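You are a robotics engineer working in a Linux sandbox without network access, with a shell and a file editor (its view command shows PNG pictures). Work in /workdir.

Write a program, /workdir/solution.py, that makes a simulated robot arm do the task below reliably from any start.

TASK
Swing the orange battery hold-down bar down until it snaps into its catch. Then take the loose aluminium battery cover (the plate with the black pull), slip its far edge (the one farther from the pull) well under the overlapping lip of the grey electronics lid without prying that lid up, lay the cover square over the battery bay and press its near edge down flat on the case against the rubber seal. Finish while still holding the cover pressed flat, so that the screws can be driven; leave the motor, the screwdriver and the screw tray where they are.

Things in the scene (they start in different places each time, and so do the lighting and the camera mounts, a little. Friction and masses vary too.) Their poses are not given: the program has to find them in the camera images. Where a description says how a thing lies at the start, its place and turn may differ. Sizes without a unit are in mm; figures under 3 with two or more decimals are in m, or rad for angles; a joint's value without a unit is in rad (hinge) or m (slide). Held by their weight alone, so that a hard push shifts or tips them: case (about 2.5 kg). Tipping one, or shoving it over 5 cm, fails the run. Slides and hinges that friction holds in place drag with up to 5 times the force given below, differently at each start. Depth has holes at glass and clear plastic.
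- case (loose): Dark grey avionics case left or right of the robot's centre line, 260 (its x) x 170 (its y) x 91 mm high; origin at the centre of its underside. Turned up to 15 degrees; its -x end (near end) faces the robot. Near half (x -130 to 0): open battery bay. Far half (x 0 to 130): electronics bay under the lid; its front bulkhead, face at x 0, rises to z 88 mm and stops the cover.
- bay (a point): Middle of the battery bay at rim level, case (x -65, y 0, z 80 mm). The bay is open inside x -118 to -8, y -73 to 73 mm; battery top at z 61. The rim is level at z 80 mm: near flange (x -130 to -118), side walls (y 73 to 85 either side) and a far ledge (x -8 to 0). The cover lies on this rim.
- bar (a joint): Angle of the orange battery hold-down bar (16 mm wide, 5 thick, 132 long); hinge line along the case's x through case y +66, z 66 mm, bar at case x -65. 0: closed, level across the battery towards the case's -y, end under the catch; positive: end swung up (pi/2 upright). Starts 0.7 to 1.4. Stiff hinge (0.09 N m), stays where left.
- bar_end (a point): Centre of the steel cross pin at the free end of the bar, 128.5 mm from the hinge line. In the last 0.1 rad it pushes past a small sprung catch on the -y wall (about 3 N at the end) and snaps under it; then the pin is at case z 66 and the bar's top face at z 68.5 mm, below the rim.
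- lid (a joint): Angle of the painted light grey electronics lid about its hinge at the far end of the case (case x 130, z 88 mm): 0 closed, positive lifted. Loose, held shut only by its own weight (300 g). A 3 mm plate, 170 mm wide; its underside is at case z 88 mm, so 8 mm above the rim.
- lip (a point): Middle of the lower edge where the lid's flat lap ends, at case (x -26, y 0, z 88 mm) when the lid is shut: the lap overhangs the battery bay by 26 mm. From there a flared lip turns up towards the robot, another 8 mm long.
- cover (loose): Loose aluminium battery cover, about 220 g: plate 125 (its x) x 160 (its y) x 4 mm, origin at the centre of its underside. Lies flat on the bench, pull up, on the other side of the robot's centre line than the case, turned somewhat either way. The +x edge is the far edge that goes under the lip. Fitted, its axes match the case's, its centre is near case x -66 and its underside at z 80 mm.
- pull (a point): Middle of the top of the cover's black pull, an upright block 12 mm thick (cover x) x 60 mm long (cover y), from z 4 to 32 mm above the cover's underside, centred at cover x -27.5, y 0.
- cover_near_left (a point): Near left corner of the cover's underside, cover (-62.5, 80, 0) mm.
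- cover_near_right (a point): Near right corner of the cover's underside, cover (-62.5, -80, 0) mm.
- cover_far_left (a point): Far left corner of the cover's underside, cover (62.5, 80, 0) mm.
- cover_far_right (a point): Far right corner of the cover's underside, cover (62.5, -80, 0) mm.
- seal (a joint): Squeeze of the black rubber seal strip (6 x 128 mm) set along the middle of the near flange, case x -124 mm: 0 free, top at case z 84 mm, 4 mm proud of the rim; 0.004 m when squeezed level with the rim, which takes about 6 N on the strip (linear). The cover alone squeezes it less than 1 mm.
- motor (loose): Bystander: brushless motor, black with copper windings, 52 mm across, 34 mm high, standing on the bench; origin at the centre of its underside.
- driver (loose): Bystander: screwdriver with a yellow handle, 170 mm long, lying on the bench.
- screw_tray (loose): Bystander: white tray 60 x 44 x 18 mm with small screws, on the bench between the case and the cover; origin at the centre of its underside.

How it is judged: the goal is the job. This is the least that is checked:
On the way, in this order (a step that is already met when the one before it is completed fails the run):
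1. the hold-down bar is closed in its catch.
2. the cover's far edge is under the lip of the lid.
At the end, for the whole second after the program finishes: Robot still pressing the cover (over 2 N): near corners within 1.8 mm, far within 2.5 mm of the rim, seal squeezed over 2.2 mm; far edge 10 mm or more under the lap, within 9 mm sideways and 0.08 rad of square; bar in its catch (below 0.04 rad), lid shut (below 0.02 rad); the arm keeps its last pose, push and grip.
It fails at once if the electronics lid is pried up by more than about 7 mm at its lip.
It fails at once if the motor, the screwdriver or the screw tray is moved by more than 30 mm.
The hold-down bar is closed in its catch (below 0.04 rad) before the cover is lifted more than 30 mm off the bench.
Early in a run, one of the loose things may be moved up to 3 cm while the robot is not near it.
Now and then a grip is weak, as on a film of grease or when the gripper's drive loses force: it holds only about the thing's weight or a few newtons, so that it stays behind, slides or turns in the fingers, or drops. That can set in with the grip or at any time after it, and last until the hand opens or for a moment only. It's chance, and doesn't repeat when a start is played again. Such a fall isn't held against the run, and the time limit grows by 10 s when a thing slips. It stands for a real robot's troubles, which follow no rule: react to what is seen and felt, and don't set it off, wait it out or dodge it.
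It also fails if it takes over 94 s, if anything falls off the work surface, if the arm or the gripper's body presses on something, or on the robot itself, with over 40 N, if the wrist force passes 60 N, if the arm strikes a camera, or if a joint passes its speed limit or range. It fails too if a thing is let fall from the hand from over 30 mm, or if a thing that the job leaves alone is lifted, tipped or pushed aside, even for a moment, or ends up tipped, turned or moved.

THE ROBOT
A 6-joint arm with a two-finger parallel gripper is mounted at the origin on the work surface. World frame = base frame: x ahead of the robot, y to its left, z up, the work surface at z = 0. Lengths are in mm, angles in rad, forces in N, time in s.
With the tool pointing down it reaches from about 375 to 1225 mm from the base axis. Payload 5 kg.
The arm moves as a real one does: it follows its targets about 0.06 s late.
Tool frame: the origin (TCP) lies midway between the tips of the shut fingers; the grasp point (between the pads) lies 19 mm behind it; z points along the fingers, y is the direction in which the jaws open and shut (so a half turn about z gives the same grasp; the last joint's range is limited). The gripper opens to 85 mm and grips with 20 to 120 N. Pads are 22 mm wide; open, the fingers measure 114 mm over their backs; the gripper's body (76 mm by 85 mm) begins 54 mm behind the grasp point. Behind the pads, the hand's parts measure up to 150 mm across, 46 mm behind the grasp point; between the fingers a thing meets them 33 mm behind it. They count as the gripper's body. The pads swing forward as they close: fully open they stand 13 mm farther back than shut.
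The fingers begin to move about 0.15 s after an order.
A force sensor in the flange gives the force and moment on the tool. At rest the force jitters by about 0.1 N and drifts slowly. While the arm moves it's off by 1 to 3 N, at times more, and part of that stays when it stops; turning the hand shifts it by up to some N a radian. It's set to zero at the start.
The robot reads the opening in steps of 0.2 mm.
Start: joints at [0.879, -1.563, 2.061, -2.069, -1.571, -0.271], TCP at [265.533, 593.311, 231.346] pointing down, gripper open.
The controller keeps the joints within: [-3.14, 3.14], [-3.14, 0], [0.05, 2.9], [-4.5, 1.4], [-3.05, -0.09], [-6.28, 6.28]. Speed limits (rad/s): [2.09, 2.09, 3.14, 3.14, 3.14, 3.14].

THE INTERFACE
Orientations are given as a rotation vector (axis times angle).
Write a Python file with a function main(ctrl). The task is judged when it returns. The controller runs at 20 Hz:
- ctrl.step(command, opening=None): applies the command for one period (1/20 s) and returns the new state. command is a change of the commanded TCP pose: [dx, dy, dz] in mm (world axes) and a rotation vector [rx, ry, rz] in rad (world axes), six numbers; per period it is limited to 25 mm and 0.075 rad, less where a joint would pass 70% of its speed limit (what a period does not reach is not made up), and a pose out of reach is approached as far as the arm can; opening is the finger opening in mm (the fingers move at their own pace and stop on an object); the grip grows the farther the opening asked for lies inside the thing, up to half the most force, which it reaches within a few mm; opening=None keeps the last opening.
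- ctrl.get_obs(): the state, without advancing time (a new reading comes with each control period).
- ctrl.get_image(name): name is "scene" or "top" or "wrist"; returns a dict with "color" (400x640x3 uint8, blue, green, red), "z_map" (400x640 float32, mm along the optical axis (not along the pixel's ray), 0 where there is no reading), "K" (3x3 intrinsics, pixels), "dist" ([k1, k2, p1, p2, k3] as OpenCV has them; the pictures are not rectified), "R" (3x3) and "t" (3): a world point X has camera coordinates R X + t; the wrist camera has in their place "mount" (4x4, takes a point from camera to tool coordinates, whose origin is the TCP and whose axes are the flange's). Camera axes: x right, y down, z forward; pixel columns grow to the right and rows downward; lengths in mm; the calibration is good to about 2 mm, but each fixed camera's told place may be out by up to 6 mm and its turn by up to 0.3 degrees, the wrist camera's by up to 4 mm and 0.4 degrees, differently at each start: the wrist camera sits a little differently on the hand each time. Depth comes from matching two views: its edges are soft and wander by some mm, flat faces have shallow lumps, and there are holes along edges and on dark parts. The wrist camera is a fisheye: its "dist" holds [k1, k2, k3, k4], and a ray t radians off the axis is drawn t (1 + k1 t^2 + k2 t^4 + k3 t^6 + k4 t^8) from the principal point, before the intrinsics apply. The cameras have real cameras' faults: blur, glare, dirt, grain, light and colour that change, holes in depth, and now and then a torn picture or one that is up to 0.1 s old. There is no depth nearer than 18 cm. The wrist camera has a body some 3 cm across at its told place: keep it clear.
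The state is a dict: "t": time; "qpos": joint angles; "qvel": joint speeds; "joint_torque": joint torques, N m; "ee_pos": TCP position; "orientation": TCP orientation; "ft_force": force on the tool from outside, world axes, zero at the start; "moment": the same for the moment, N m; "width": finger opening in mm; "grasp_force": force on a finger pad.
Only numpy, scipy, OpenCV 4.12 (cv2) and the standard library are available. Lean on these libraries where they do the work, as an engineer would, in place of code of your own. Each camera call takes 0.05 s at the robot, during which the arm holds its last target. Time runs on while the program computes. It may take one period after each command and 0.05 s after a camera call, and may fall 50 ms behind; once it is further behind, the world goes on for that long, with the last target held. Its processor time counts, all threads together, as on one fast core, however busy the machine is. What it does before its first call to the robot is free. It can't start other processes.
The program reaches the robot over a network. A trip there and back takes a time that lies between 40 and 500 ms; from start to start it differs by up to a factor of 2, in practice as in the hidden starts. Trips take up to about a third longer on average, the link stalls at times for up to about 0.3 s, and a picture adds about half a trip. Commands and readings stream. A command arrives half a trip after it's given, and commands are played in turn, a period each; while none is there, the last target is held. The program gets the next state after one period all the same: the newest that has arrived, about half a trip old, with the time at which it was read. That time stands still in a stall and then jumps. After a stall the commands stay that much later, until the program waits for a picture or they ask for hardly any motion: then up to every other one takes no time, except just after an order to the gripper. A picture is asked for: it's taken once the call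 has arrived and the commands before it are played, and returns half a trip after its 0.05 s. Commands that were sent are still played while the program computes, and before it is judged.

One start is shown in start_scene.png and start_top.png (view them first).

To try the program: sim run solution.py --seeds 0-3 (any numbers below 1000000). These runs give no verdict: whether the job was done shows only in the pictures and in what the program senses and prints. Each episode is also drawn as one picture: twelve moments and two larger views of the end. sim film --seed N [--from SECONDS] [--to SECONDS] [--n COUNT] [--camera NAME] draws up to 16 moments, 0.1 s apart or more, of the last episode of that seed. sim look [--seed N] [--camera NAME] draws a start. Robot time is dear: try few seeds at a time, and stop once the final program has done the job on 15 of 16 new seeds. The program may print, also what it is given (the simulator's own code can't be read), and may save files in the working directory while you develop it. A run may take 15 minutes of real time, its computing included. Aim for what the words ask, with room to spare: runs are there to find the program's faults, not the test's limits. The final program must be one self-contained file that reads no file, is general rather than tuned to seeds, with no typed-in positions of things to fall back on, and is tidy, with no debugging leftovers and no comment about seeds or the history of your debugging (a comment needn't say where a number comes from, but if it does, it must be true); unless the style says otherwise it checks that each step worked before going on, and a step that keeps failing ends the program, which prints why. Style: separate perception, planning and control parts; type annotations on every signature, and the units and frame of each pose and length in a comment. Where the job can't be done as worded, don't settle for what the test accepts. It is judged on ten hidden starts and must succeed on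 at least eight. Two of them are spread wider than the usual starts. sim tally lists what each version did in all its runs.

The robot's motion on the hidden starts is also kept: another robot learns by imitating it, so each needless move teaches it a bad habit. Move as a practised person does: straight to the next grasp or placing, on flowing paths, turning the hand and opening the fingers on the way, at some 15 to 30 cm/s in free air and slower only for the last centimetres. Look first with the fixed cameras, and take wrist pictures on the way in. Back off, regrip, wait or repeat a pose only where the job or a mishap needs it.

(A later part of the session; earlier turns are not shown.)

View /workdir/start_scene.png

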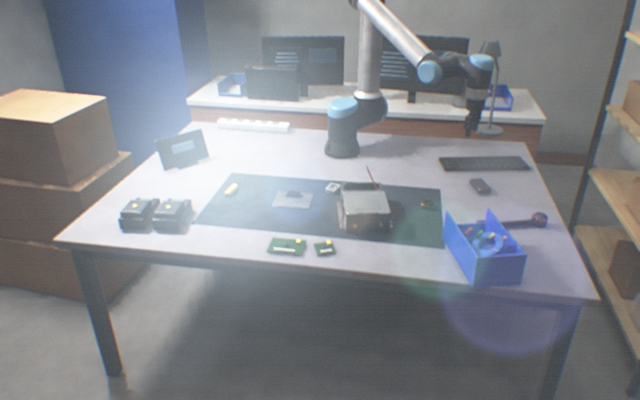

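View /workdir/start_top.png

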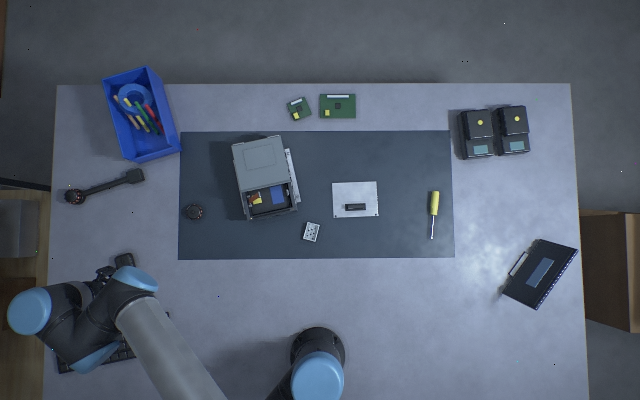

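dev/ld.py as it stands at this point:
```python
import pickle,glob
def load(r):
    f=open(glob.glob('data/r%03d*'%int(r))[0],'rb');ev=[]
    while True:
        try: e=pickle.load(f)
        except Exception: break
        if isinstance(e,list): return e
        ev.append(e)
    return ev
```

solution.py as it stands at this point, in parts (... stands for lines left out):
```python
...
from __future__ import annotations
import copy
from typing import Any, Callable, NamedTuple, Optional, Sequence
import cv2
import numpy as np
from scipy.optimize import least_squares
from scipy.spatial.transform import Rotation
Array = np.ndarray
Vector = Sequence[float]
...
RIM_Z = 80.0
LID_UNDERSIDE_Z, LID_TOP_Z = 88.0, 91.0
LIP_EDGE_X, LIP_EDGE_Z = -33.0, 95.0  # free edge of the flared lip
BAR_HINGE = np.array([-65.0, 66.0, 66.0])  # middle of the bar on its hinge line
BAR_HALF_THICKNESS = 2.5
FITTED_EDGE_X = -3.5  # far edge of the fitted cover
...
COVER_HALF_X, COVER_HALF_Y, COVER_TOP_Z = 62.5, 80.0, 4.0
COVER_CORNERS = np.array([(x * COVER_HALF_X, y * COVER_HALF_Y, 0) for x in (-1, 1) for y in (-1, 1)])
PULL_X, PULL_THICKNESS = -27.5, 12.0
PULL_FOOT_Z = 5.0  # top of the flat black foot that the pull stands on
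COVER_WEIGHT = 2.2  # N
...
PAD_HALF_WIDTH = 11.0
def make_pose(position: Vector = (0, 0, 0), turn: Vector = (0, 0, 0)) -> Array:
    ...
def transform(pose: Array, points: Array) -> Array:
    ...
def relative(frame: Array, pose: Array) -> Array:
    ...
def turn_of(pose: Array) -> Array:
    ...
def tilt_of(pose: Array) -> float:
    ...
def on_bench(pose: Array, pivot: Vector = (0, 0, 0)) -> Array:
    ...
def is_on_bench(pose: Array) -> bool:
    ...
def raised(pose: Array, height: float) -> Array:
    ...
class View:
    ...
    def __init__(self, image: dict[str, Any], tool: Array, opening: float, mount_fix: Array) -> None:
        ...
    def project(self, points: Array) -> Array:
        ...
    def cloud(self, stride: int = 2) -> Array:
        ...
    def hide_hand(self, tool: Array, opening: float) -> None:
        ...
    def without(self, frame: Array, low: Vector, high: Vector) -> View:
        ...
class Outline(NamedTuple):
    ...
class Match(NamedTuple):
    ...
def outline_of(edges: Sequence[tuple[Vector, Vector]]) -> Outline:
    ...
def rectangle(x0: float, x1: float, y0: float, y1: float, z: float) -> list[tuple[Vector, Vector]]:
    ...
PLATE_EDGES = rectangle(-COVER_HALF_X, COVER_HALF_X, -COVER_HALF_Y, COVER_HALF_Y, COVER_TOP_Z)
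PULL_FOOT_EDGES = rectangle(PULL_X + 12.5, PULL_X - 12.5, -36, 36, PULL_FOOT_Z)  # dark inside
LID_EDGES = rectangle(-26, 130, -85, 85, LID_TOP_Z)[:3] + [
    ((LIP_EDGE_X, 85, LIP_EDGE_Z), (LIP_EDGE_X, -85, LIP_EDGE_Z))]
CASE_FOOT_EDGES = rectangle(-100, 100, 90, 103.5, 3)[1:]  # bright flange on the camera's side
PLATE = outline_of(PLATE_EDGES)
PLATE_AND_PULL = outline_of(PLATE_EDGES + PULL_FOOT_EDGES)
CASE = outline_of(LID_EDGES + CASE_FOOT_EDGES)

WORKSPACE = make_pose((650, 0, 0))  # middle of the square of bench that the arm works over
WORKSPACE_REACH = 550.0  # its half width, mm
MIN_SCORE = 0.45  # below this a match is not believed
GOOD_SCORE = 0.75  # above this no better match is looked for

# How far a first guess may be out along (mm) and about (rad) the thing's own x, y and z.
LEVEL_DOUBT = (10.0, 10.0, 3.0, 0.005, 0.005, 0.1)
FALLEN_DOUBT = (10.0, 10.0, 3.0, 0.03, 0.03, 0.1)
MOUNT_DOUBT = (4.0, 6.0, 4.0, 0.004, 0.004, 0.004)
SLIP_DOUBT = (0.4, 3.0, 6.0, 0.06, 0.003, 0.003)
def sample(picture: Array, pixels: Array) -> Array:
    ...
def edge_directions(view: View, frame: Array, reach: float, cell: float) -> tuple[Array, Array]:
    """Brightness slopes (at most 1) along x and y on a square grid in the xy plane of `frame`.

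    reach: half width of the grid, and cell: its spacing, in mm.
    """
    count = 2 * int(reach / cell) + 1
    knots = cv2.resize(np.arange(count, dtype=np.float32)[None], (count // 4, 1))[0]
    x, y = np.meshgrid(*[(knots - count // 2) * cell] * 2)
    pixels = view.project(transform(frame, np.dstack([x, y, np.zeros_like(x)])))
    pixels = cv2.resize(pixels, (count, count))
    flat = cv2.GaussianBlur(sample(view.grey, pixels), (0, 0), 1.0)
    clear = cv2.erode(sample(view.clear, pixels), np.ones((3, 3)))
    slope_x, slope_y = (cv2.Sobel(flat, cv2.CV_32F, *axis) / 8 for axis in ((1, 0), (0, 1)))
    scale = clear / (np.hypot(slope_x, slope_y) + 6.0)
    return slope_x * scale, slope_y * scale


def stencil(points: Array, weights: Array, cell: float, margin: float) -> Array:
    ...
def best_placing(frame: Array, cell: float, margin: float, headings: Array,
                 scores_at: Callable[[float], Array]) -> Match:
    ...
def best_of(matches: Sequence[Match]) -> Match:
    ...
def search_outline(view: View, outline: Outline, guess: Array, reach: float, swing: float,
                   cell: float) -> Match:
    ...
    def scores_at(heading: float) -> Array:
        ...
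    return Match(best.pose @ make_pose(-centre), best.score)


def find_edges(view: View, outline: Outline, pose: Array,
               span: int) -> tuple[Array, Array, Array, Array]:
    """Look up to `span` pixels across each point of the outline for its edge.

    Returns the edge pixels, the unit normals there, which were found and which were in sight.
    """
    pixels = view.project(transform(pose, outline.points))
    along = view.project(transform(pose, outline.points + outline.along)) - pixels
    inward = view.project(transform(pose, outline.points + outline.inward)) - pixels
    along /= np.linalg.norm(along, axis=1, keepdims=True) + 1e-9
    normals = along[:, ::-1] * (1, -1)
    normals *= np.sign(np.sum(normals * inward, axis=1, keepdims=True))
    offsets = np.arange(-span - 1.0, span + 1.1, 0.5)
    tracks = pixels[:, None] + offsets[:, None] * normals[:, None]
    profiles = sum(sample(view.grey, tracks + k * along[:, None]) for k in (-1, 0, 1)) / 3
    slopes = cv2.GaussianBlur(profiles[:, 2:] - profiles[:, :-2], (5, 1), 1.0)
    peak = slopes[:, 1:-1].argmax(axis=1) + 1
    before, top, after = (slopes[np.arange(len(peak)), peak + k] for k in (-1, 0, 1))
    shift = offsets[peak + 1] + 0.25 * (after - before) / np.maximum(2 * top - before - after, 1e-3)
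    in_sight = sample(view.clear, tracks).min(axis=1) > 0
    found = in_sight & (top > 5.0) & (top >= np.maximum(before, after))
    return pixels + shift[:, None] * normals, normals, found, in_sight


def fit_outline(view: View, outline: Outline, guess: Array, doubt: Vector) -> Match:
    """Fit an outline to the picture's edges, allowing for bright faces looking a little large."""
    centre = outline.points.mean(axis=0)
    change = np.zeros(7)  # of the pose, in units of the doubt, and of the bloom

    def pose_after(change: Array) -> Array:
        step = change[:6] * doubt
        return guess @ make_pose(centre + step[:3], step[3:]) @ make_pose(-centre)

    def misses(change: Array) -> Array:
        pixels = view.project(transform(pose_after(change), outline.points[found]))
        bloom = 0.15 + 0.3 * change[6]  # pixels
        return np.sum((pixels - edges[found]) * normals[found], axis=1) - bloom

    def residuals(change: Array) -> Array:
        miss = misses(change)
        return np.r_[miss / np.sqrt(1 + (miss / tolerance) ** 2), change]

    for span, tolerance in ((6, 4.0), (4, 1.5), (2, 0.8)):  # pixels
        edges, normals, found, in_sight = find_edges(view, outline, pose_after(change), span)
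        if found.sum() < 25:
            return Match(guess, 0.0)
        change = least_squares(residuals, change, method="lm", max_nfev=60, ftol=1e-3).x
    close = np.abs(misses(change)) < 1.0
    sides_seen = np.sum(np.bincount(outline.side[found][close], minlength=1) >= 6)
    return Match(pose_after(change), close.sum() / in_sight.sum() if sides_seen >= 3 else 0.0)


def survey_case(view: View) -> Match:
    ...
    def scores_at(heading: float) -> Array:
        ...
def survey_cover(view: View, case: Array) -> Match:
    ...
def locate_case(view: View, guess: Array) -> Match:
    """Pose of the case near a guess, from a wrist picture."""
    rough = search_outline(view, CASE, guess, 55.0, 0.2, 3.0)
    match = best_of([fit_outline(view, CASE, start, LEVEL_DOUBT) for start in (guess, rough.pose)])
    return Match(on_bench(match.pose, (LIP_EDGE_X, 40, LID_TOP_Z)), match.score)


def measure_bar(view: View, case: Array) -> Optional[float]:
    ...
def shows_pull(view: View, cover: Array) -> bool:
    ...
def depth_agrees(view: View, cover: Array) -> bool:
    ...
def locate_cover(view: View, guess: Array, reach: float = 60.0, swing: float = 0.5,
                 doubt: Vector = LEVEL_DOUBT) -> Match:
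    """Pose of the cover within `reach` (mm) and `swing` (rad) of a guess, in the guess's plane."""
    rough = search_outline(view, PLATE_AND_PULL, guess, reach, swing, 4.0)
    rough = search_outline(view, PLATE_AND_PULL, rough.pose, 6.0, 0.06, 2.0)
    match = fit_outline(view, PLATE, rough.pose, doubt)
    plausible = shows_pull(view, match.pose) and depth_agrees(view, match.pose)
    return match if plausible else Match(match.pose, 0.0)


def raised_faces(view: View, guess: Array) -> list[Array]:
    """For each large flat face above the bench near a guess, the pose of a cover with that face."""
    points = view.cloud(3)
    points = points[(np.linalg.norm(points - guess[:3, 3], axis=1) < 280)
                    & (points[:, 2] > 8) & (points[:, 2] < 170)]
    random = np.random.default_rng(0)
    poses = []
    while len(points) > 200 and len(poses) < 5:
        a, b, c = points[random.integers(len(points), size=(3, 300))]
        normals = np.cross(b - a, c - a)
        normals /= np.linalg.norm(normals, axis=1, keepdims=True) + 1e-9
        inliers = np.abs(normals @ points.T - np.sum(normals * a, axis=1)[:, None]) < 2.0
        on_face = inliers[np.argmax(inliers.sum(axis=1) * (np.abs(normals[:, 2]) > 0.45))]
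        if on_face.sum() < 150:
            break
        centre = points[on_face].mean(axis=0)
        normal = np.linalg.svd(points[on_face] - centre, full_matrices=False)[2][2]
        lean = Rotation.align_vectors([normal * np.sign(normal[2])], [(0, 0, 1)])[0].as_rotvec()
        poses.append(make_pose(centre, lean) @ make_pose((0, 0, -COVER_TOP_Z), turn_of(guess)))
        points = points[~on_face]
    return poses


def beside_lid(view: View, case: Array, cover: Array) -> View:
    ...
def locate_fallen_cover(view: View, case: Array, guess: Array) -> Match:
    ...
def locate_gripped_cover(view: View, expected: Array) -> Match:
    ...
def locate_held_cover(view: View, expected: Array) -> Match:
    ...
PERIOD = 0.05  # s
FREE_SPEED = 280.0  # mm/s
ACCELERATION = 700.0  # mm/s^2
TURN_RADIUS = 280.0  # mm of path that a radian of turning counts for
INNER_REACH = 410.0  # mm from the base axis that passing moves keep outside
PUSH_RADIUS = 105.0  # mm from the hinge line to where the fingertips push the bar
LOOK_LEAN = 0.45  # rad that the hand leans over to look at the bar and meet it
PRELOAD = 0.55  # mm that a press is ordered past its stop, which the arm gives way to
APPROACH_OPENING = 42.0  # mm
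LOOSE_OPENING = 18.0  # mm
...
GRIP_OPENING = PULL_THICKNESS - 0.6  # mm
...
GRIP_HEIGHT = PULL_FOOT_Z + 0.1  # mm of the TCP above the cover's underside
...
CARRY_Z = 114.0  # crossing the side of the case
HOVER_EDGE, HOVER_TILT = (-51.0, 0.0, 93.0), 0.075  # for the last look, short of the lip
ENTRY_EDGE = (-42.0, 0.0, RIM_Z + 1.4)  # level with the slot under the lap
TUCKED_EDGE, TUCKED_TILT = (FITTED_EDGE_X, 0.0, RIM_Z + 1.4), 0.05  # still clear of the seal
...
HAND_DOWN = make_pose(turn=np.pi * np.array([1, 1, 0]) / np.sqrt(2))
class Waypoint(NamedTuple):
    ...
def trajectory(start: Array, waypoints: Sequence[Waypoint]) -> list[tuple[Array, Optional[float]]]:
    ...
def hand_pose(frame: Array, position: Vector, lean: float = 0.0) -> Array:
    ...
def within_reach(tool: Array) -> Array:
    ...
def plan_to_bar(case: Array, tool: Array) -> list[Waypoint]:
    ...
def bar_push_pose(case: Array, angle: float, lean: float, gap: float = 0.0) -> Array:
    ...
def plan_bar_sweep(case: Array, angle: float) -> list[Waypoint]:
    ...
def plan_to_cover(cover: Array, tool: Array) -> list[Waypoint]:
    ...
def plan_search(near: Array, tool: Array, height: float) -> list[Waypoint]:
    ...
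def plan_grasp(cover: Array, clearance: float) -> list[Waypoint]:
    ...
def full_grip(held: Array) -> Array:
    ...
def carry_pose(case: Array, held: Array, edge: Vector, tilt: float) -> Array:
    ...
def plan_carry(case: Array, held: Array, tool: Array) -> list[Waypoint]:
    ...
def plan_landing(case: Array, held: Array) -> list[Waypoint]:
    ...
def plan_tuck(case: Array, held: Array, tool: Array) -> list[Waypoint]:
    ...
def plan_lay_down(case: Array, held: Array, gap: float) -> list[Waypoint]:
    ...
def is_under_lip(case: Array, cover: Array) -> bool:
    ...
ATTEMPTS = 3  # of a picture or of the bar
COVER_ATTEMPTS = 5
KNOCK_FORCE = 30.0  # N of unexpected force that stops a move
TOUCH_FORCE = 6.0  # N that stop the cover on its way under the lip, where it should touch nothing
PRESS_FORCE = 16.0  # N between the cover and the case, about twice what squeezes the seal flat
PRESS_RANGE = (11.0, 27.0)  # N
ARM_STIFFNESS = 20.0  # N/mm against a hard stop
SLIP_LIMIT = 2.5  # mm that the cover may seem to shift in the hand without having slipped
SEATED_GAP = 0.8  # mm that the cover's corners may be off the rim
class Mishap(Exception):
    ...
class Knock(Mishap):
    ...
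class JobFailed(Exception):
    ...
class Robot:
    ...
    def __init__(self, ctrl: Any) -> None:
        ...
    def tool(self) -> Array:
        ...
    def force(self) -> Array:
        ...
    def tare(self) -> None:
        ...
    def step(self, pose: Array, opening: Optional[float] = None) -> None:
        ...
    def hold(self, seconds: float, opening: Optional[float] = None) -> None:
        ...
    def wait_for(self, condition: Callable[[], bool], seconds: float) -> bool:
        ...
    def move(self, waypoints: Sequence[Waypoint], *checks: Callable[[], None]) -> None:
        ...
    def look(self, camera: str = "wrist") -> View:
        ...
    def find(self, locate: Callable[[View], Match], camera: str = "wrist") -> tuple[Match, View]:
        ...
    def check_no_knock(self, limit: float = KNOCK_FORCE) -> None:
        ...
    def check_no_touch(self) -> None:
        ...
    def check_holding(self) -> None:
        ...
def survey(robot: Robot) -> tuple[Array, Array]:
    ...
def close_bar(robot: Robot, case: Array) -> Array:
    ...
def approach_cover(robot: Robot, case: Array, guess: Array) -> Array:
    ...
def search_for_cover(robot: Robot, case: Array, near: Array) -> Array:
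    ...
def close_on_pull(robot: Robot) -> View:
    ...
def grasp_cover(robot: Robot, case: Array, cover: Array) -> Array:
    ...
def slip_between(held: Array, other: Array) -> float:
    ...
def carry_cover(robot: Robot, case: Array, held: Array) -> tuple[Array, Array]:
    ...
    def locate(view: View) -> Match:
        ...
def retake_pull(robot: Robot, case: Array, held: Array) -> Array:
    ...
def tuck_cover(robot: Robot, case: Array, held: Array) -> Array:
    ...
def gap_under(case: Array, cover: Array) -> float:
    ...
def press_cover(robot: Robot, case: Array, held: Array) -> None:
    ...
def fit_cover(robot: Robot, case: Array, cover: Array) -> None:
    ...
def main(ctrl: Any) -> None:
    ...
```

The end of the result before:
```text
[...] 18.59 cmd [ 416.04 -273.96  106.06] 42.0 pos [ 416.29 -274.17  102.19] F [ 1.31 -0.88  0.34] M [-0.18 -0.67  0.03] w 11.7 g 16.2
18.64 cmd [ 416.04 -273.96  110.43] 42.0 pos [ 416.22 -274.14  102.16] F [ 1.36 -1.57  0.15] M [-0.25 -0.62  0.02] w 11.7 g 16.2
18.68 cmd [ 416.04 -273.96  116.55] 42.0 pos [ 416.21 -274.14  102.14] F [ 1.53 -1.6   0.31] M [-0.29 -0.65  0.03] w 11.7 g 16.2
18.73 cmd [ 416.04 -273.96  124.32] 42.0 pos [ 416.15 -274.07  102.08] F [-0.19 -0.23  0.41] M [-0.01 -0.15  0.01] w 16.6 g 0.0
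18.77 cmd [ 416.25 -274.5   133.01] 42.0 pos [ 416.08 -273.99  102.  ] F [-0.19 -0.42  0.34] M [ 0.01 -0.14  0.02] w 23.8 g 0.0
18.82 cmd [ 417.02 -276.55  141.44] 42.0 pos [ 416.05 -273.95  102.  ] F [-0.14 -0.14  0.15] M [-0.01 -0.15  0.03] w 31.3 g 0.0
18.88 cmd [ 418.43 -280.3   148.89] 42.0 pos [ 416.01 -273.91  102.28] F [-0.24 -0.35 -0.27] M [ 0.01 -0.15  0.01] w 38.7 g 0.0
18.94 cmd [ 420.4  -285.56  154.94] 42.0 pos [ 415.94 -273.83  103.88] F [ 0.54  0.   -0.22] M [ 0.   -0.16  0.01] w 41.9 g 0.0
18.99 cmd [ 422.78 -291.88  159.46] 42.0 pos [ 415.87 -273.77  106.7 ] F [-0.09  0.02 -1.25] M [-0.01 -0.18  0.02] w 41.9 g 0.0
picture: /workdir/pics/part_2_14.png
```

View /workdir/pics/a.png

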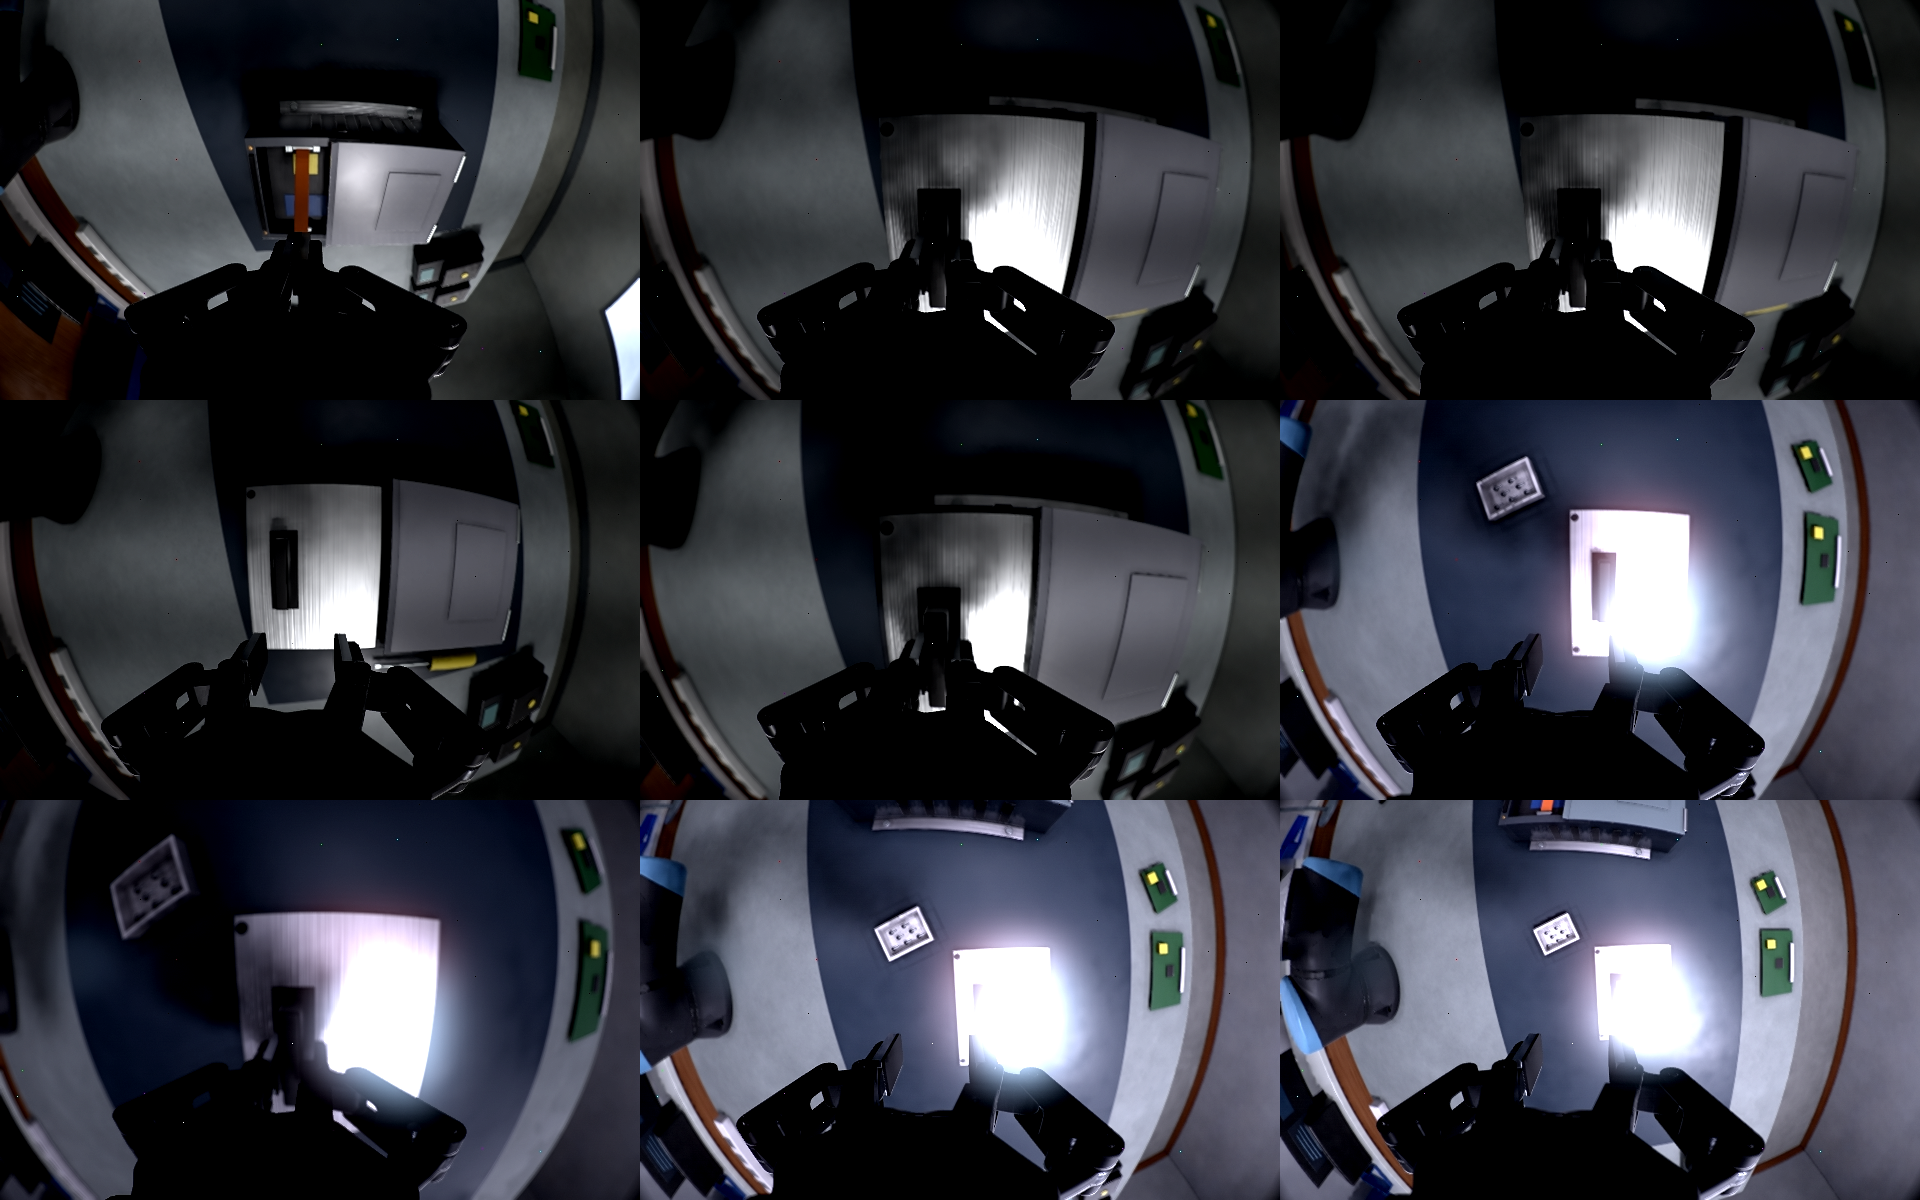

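```bash
cd /workdir; cat > dev/t5.py <<'E'
import sys,time; sys.path.insert(0,'.'); sys.path.insert(0,'dev')
from solution import *
from ld import load
np.set_printoptions(precision=3,suppress=True,linewidth=200)
def draw(im,v,O,pose,box,k=3):
    I=(255*np.clip(im['color']/np.percentile(im['color'][100:300,200:500],97),0,1)**.6).astype(np.uint8)
    I[v.clear==0]=I[v.clear==0]*.7+(0,40,0)
    I=cv2.resize(I,None,fx=k,fy=k,interpolation=cv2.INTER_CUBIC)
    e,n,f,s=find_edges(v,O,pose,2)
    for q in v.project(transform(pose,O.points)): cv2.circle(I,tuple(np.round((q+.5)*k-.5).astype(int)),1,(0,0,255),-1)
    for q in e[f]: cv2.circle(I,tuple(np.round((q+.5)*k-.5).astype(int)),1,(0,255,0),-1)
    return I[box[0]*k:box[1]*k,box[2]*k:box[3]*k]
rows=[]
for r in map(int,sys.argv[1:]):
    I=[(e[2],make_pose(e[3]['ee_pos'],e[3]['orientation']),e[3]['width']) for e in load(r) if e[0]=='img']
    V=lambda i,f=np.eye(4):View(*I[i],f)
    g=survey_case(V(0)).pose; v=V(1); ro=search_outline(v,CASE,g,55,.2,3); print('rough',ro.pose[:3,3],ro.score)
    for s in (g,ro.pose): f=fit_outline(v,CASE,s,LEVEL_DOUBT); print(f.pose[:3,3],turn_of(f.pose),f.score)
    c=locate_case(v,g); a=draw(I[1][0],v,CASE,c.pose,(80,330,230,500))
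    v=V(4); ro=search_outline(v,CASE,c.pose,55,.2,3); print('rough',ro.pose[:3,3],ro.score)
    for s in (c.pose,ro.pose): f=fit_outline(v,CASE,s,LEVEL_DOUBT); print(f.pose[:3,3],turn_of(f.pose),f.score)
    rows.append(np.hstack([a,draw(I[4][0],v,CASE,f.pose,(80,330,230,600))]))
cv2.imwrite('pics/a.png',np.vstack(rows))
E
python3 dev/t5.py 12 17
```

View /workdir/pics/a.png

```text
rough [ 550.771 -294.898    0.   ] 0.6264079213142395
[ 552.852 -297.048   -2.484] [-0.003 -0.    -0.167] 0.6840148698884758
[ 545.526 -295.126    2.134] [-0.011 -0.003 -0.165] 0.8195488721804511
rough [ 554.225 -295.596    0.   ] 0.3685458302497864
[ 545.748 -294.192    3.099] [-0.008 -0.006 -0.168] 0.7450199203187251
[ 549.955 -294.743    4.225] [-0.006  0.004 -0.168] 0.7154150197628458
rough [ 553.289 -298.312    0.   ] 0.6136398911476135
[ 552.883 -297.286   -2.705] [-0.003  0.    -0.166] 0.6851851851851852
[ 552.894 -297.315   -2.75 ] [-0.003  0.    -0.166] 0.6851851851851852
rough [ 549.051 -306.643    0.   ] 0.3620292842388153
[ 550.487 -294.795    3.906] [-0.008  0.004 -0.168] 0.7028112449799196
[ 550.064 -306.58    -0.731] [-0.    -0.001 -0.095] 0.3089430894308943
```

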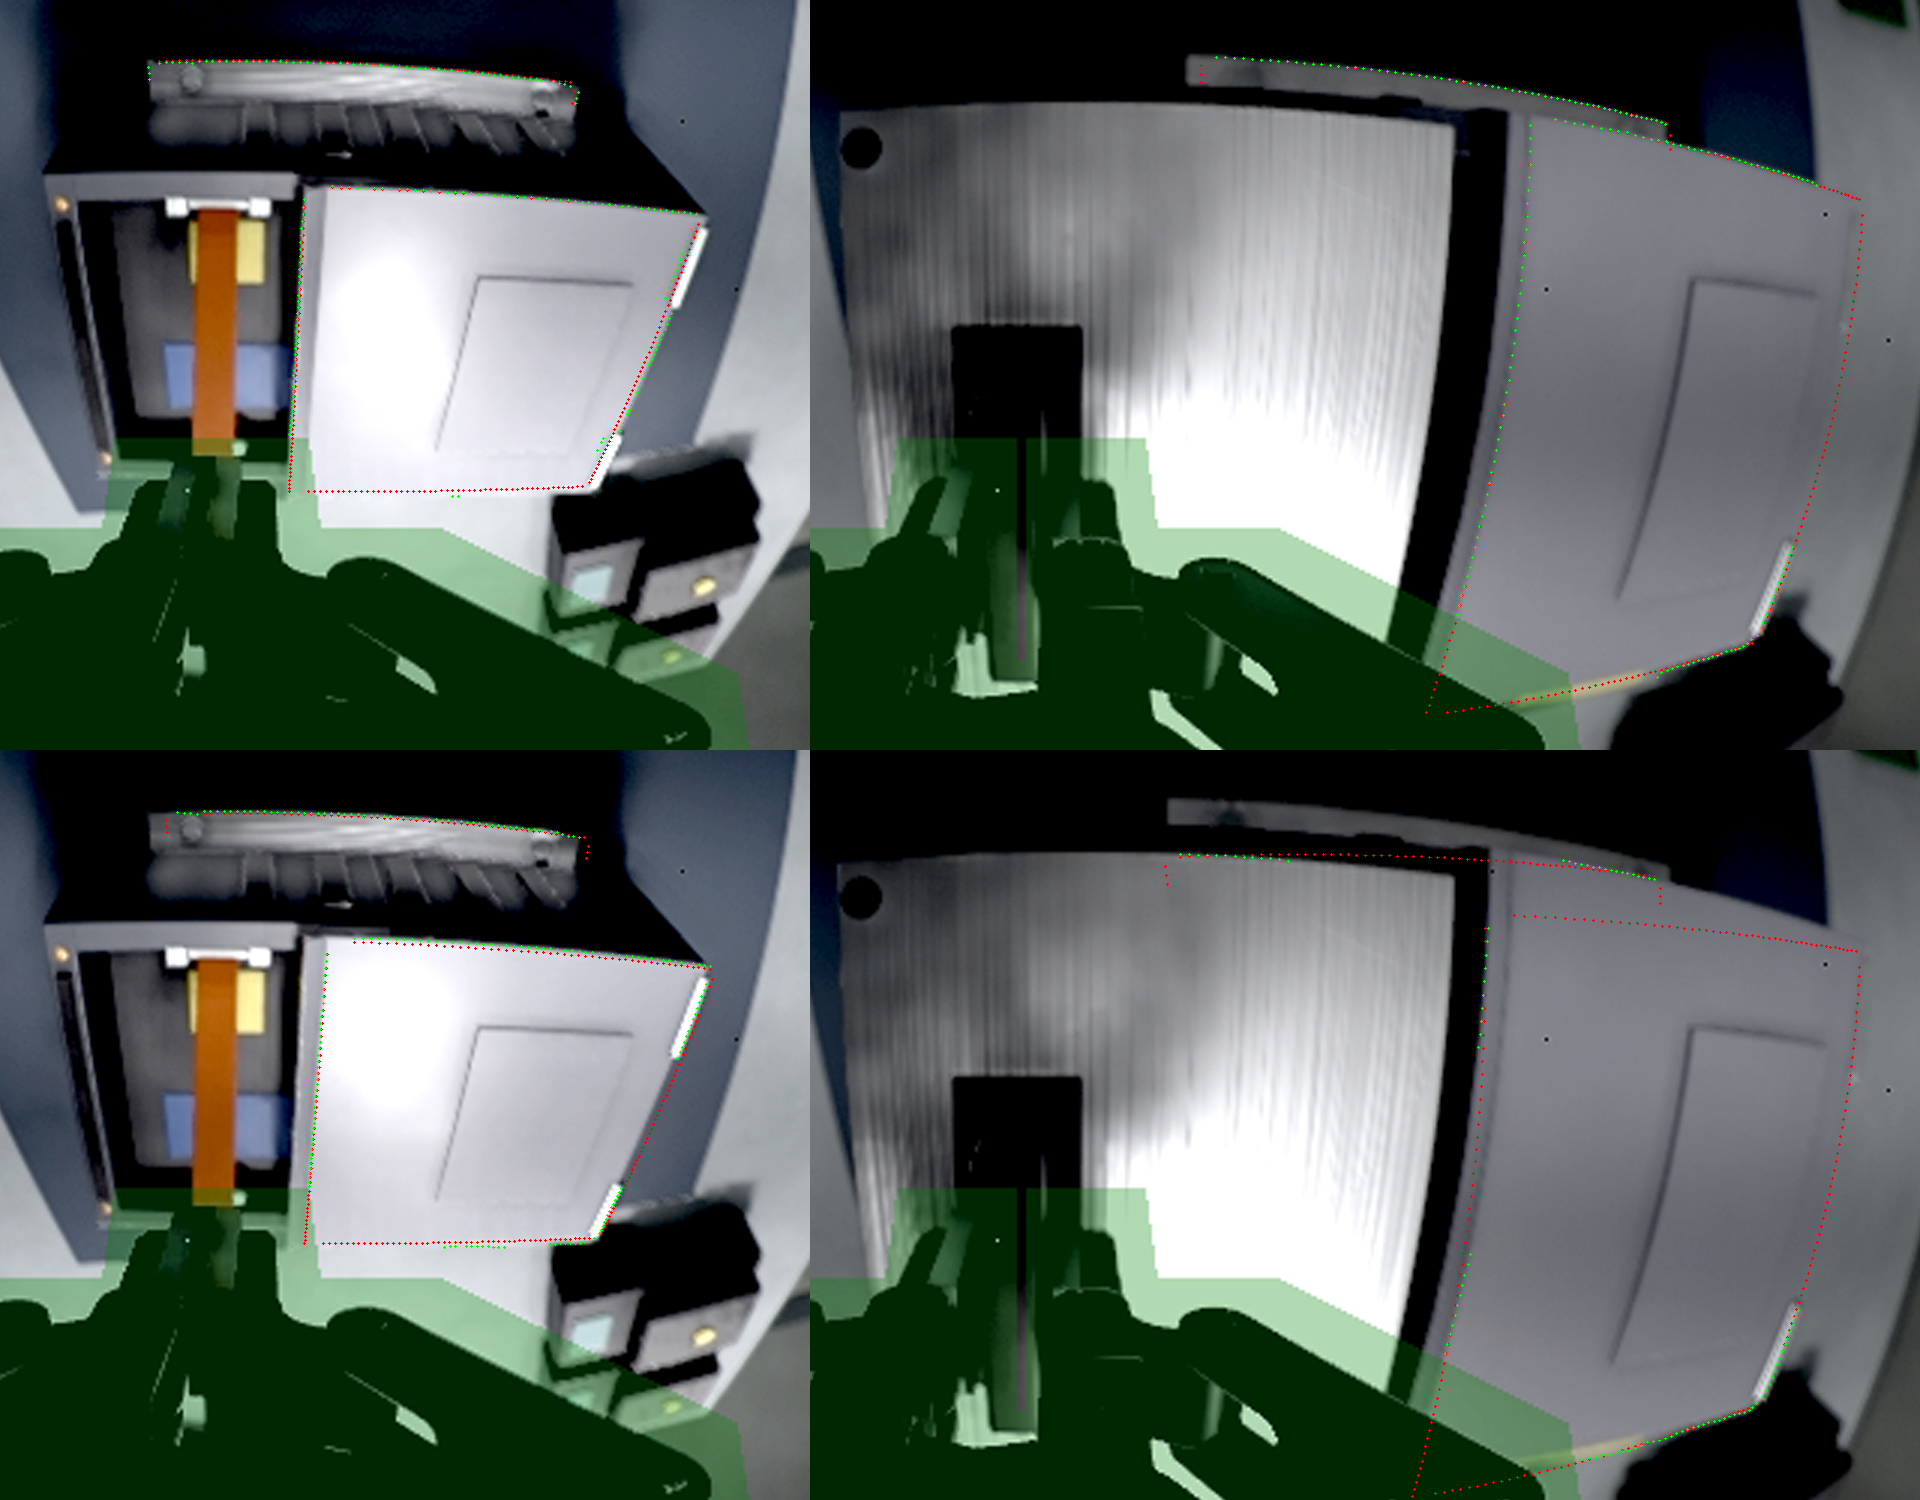

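```bash
cd /workdir; cat > dev/ed.py <<'E'
class Ed:
    def __init__(s): s.s=open('/workdir/solution.py').read()
    def rep(s,a,b):
        assert s.s.count(a)==1,(s.s.count(a),a); s.s=s.s.replace(a,b)
    def between(s,a,b,new):
        i=s.s.index(a); j=s.s.index(b,i); s.s=s.s[:i]+new+s.s[j:]
    def save(s): open('/workdir/solution.py','w').write(s.s)
E
cat > dev/bench.py <<'E'
import sys,time,glob; sys.path.insert(0,'.'); sys.path.insert(0,'dev')
from solution import *
import solution as S
from ld import load
np.set_printoptions(precision=2,suppress=True,linewidth=200)
rng=np.random.default_rng(0)
for r in map(int,sys.argv[1:]):
    I=[(e[2],make_pose(e[3]['ee_pos'],e[3]['orientation']),e[3]['width']) for e in load(r) if e[0]=='img']
    V=lambda i,f=np.eye(4):View(*I[i],f)
    g=survey_case(V(0)).pose; out=[]
    hov=[i for i in range(4,len(I)) if I[i][2]<13 and 98<I[i][1][2,3]<126][:1]
    for i in [1]+hov:
        v=V(i)
        if i>1:
            held=np.linalg.inv(hand_pose(np.eye(4),(PULL_X,0,5.5))); mg=np.array([65,82,0]); v=v.without(I[i][1]@held,-mg,mg+(0,0,4))
        t=time.process_time()
        M=[locate_case(v,g@make_pose((*rng.uniform(-1,1,2)*(8 if k<3 else 30),0),(0,0,rng.uniform(-.04,.04)))) for k in range(6)]
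        P=np.array([np.r_[m.pose[:2,3],m.score] for m in M]); med=np.median(P,0)
        out.append('%s spread %s min %.2f t %.2f'%(med,np.abs(P-med)[:,:2].max(0),P[:,2].min(),(time.process_time()-t)/6))
    print(r,' | '.join(out))
E
python3 - <<'E'
import sys; sys.path.insert(0,'dev')
from ed import Ed
e=Ed()
e.rep('''    flat = cv2.GaussianBlur(sample(view.grey, pixels), (0, 0), 1.0)
''','''    flat = cv2.GaussianBlur(90 * np.log(sample(view.grey, pixels) + SHADOW), (0, 0), 1.0)
''')
e.rep("GOOD_SCORE = 0.75","SHADOW = 40.0  # grey levels added where contrast is judged, so that noise in the dark counts little\nGOOD_SCORE = 0.7")
e.rep("MIN_SCORE = 0.45","MIN_SCORE = 0.4")
e.rep('''    Returns the edge pixels, the unit normals there, which were found and which were in sight.''','''    Returns the edge pixels, the unit normals there, the edges' contrasts (0 where none was found)
    and which points were in sight.''')
e.between("    peak = slopes[:, 1:-1].argmax","def fit_outline",'''    before, top, after = slopes[:, :-2], slopes[:, 1:-1], slopes[:, 2:]
    is_edge = (top > 5.0) & (top >= np.maximum(before, after))
    contrasts = is_edge * top / (profiles[:, 2:-2] + SHADOW)
    shifts = offsets[2:-2] + 0.25 * (after - before) / np.maximum(2 * top - before - after, 1e-3)
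    best = np.arange(len(pixels)), contrasts.argmax(axis=1)
    in_sight = sample(view.clear, tracks).min(axis=1) > 0
    return pixels + shifts[best][:, None] * normals, normals, contrasts[best] * in_sight, in_sight


''')
e.rep('''        edges, normals, found, in_sight = find_edges(view, outline, pose_after(change), span)
''','''        edges, normals, contrasts, in_sight = find_edges(view, outline, pose_after(change), span)
        found = contrasts > 0
''')
e.rep('''    return Match(pose_after(change), close.sum() / in_sight.sum() if sides_seen >= 3 else 0.0)''','''    support = np.minimum(0.5 + 2 * contrasts[found][close], 1).sum()  # faint edges count half
    return Match(pose_after(change), support / in_sight.sum() if sides_seen >= 3 else 0.0)''')
e.rep('''    match = best_of([fit_outline(view, CASE, start, LEVEL_DOUBT) for start in (guess, rough.pose)])
''','''    match = best_of([fit_outline(view, CASE, start, LEVEL_DOUBT) for start in (guess, rough.pose)])
    # The bend of the lip looks much like its free edge, so try one lip's length nearer too.
    nearer = fit_outline(view, CASE, match.pose @ make_pose((-6, 0, 0)), LEVEL_DOUBT)
    match = best_of([match, nearer])
''')
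e.between('''    plausible = shows_pull''','def raised_faces','''    in_sight = sample(view.clear, view.project(transform(match.pose, PLATE.points))[None]).mean()
    could_be_lid = match.pose[2, 3] > RIM_Z - 20 and not shows_pull(view, match.pose)
    plausible = in_sight > 0.55 and not could_be_lid and depth_agrees(view, match.pose)
    return match if plausible else Match(match.pose, 0.0)


''')
e.save()
E
(python3 dev/bench.py 0 1 2 3 4 5 & python3 dev/bench.py 6 7 8 9 10 & python3 dev/bench.py 11 12 13 14 & python3 dev/bench.py 15 16 17 19 & wait) | sort -n
```

```text
0 [545.64 206.72   0.88] spread [0.   0.01] min 0.88 t 0.20 | [544.72 205.78   0.75] spread [0.04 0.08] min 0.75 t 0.19
1 [ 530.68 -273.21    0.88] spread [0.01 0.01] min 0.88 t 0.17 | [ 529.86 -272.16    0.69] spread [0.01 0.  ] min 0.69 t 0.15
2 [559.74 181.59   0.94] spread [0. 0.] min 0.94 t 0.16 | [557.76 180.84   0.75] spread [0.01 0.  ] min 0.74 t 0.16
3 [ 550.59 -138.24    0.93] spread [0.   0.01] min 0.93 t 0.20 | [ 549.97 -138.69    0.73] spread [0. 0.] min 0.73 t 0.17
4 [593.22 192.87   0.83] spread [0.   0.01] min 0.83 t 0.17 | [591.58 192.35   0.61] spread [0.47 0.16] min 0.61 t 0.17
5 [629.24 125.43   0.86] spread [0.   0.01] min 0.86 t 0.18 | [628.53 128.32   0.64] spread [0. 0.] min 0.64 t 0.17
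6 [ 501.97 -246.31    0.94] spread [0.   0.01] min 0.94 t 0.22 | [ 501.15 -245.07    0.89] spread [0. 0.] min 0.89 t 0.16
7 [ 511.71 -201.96    0.9 ] spread [0.16 0.63] min 0.90 t 0.16 | [ 510.14 -201.12    0.73] spread [0.32 0.14] min 0.73 t 0.17
8 [532.57 214.36   0.93] spread [0.2  0.28] min 0.88 t 0.17 | [535.91 214.82   0.64] spread [0.09 0.01] min 0.64 t 0.16
9 [613.29 -95.66   0.73] spread [0. 0.] min 0.73 t 0.20 | [612.92 -96.49   0.66] spread [0.16 0.07] min 0.66 t 0.18
10 [605.18 206.31   0.85] spread [0.02 0.08] min 0.85 t 0.19 | [604.17 208.08   0.63] spread [0.02 0.01] min 0.63 t 0.17
11 [471.54 284.26   0.88] spread [0.   0.02] min 0.88 t 0.20 | [469.45 285.98   0.77] spread [0.22 0.08] min 0.77 t 0.16
12 [ 545.26 -293.79    0.78] spread [0.12 0.49] min 0.78 t 0.17 | [ 545.23 -293.31    0.71] spread [0.36 0.15] min 0.65 t 0.17
13 [ 525.95 -266.43    0.87] spread [0.   0.02] min 0.87 t 0.18 | [ 523.67 -267.27    0.75] spread [0.28 0.03] min 0.74 t 0.17
14 [ 560.61 -158.53    0.86] spread [0.05 0.07] min 0.86 t 0.17 | [ 559.91 -157.75    0.68] spread [0.05 0.02] min 0.68 t 0.17
15 [ 545.2  -293.75    0.78] spread [0.2 0.8] min 0.77 t 0.16 | [ 544.85 -293.39    0.69] spread [0.02 0.  ] min 0.68 t 0.16
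16 [ 511.71 -201.96    0.9 ] spread [0.16 0.63] min 0.90 t 0.16 | [ 510.28 -201.2     0.73] spread [0.19 0.06] min 0.73 t 0.17
17 [ 545.42 -294.44    0.78] spread [0.04 0.16] min 0.78 t 0.19 | [ 543.88 -293.31    0.65] spread [0.21 0.07] min 0.65 t 0.20
19 [556.78 239.9    0.79] spread [0. 0.] min 0.79 t 0.19 | [562.16 238.57   0.64] spread [0.09 0.03] min 0.64 t 0.16
```

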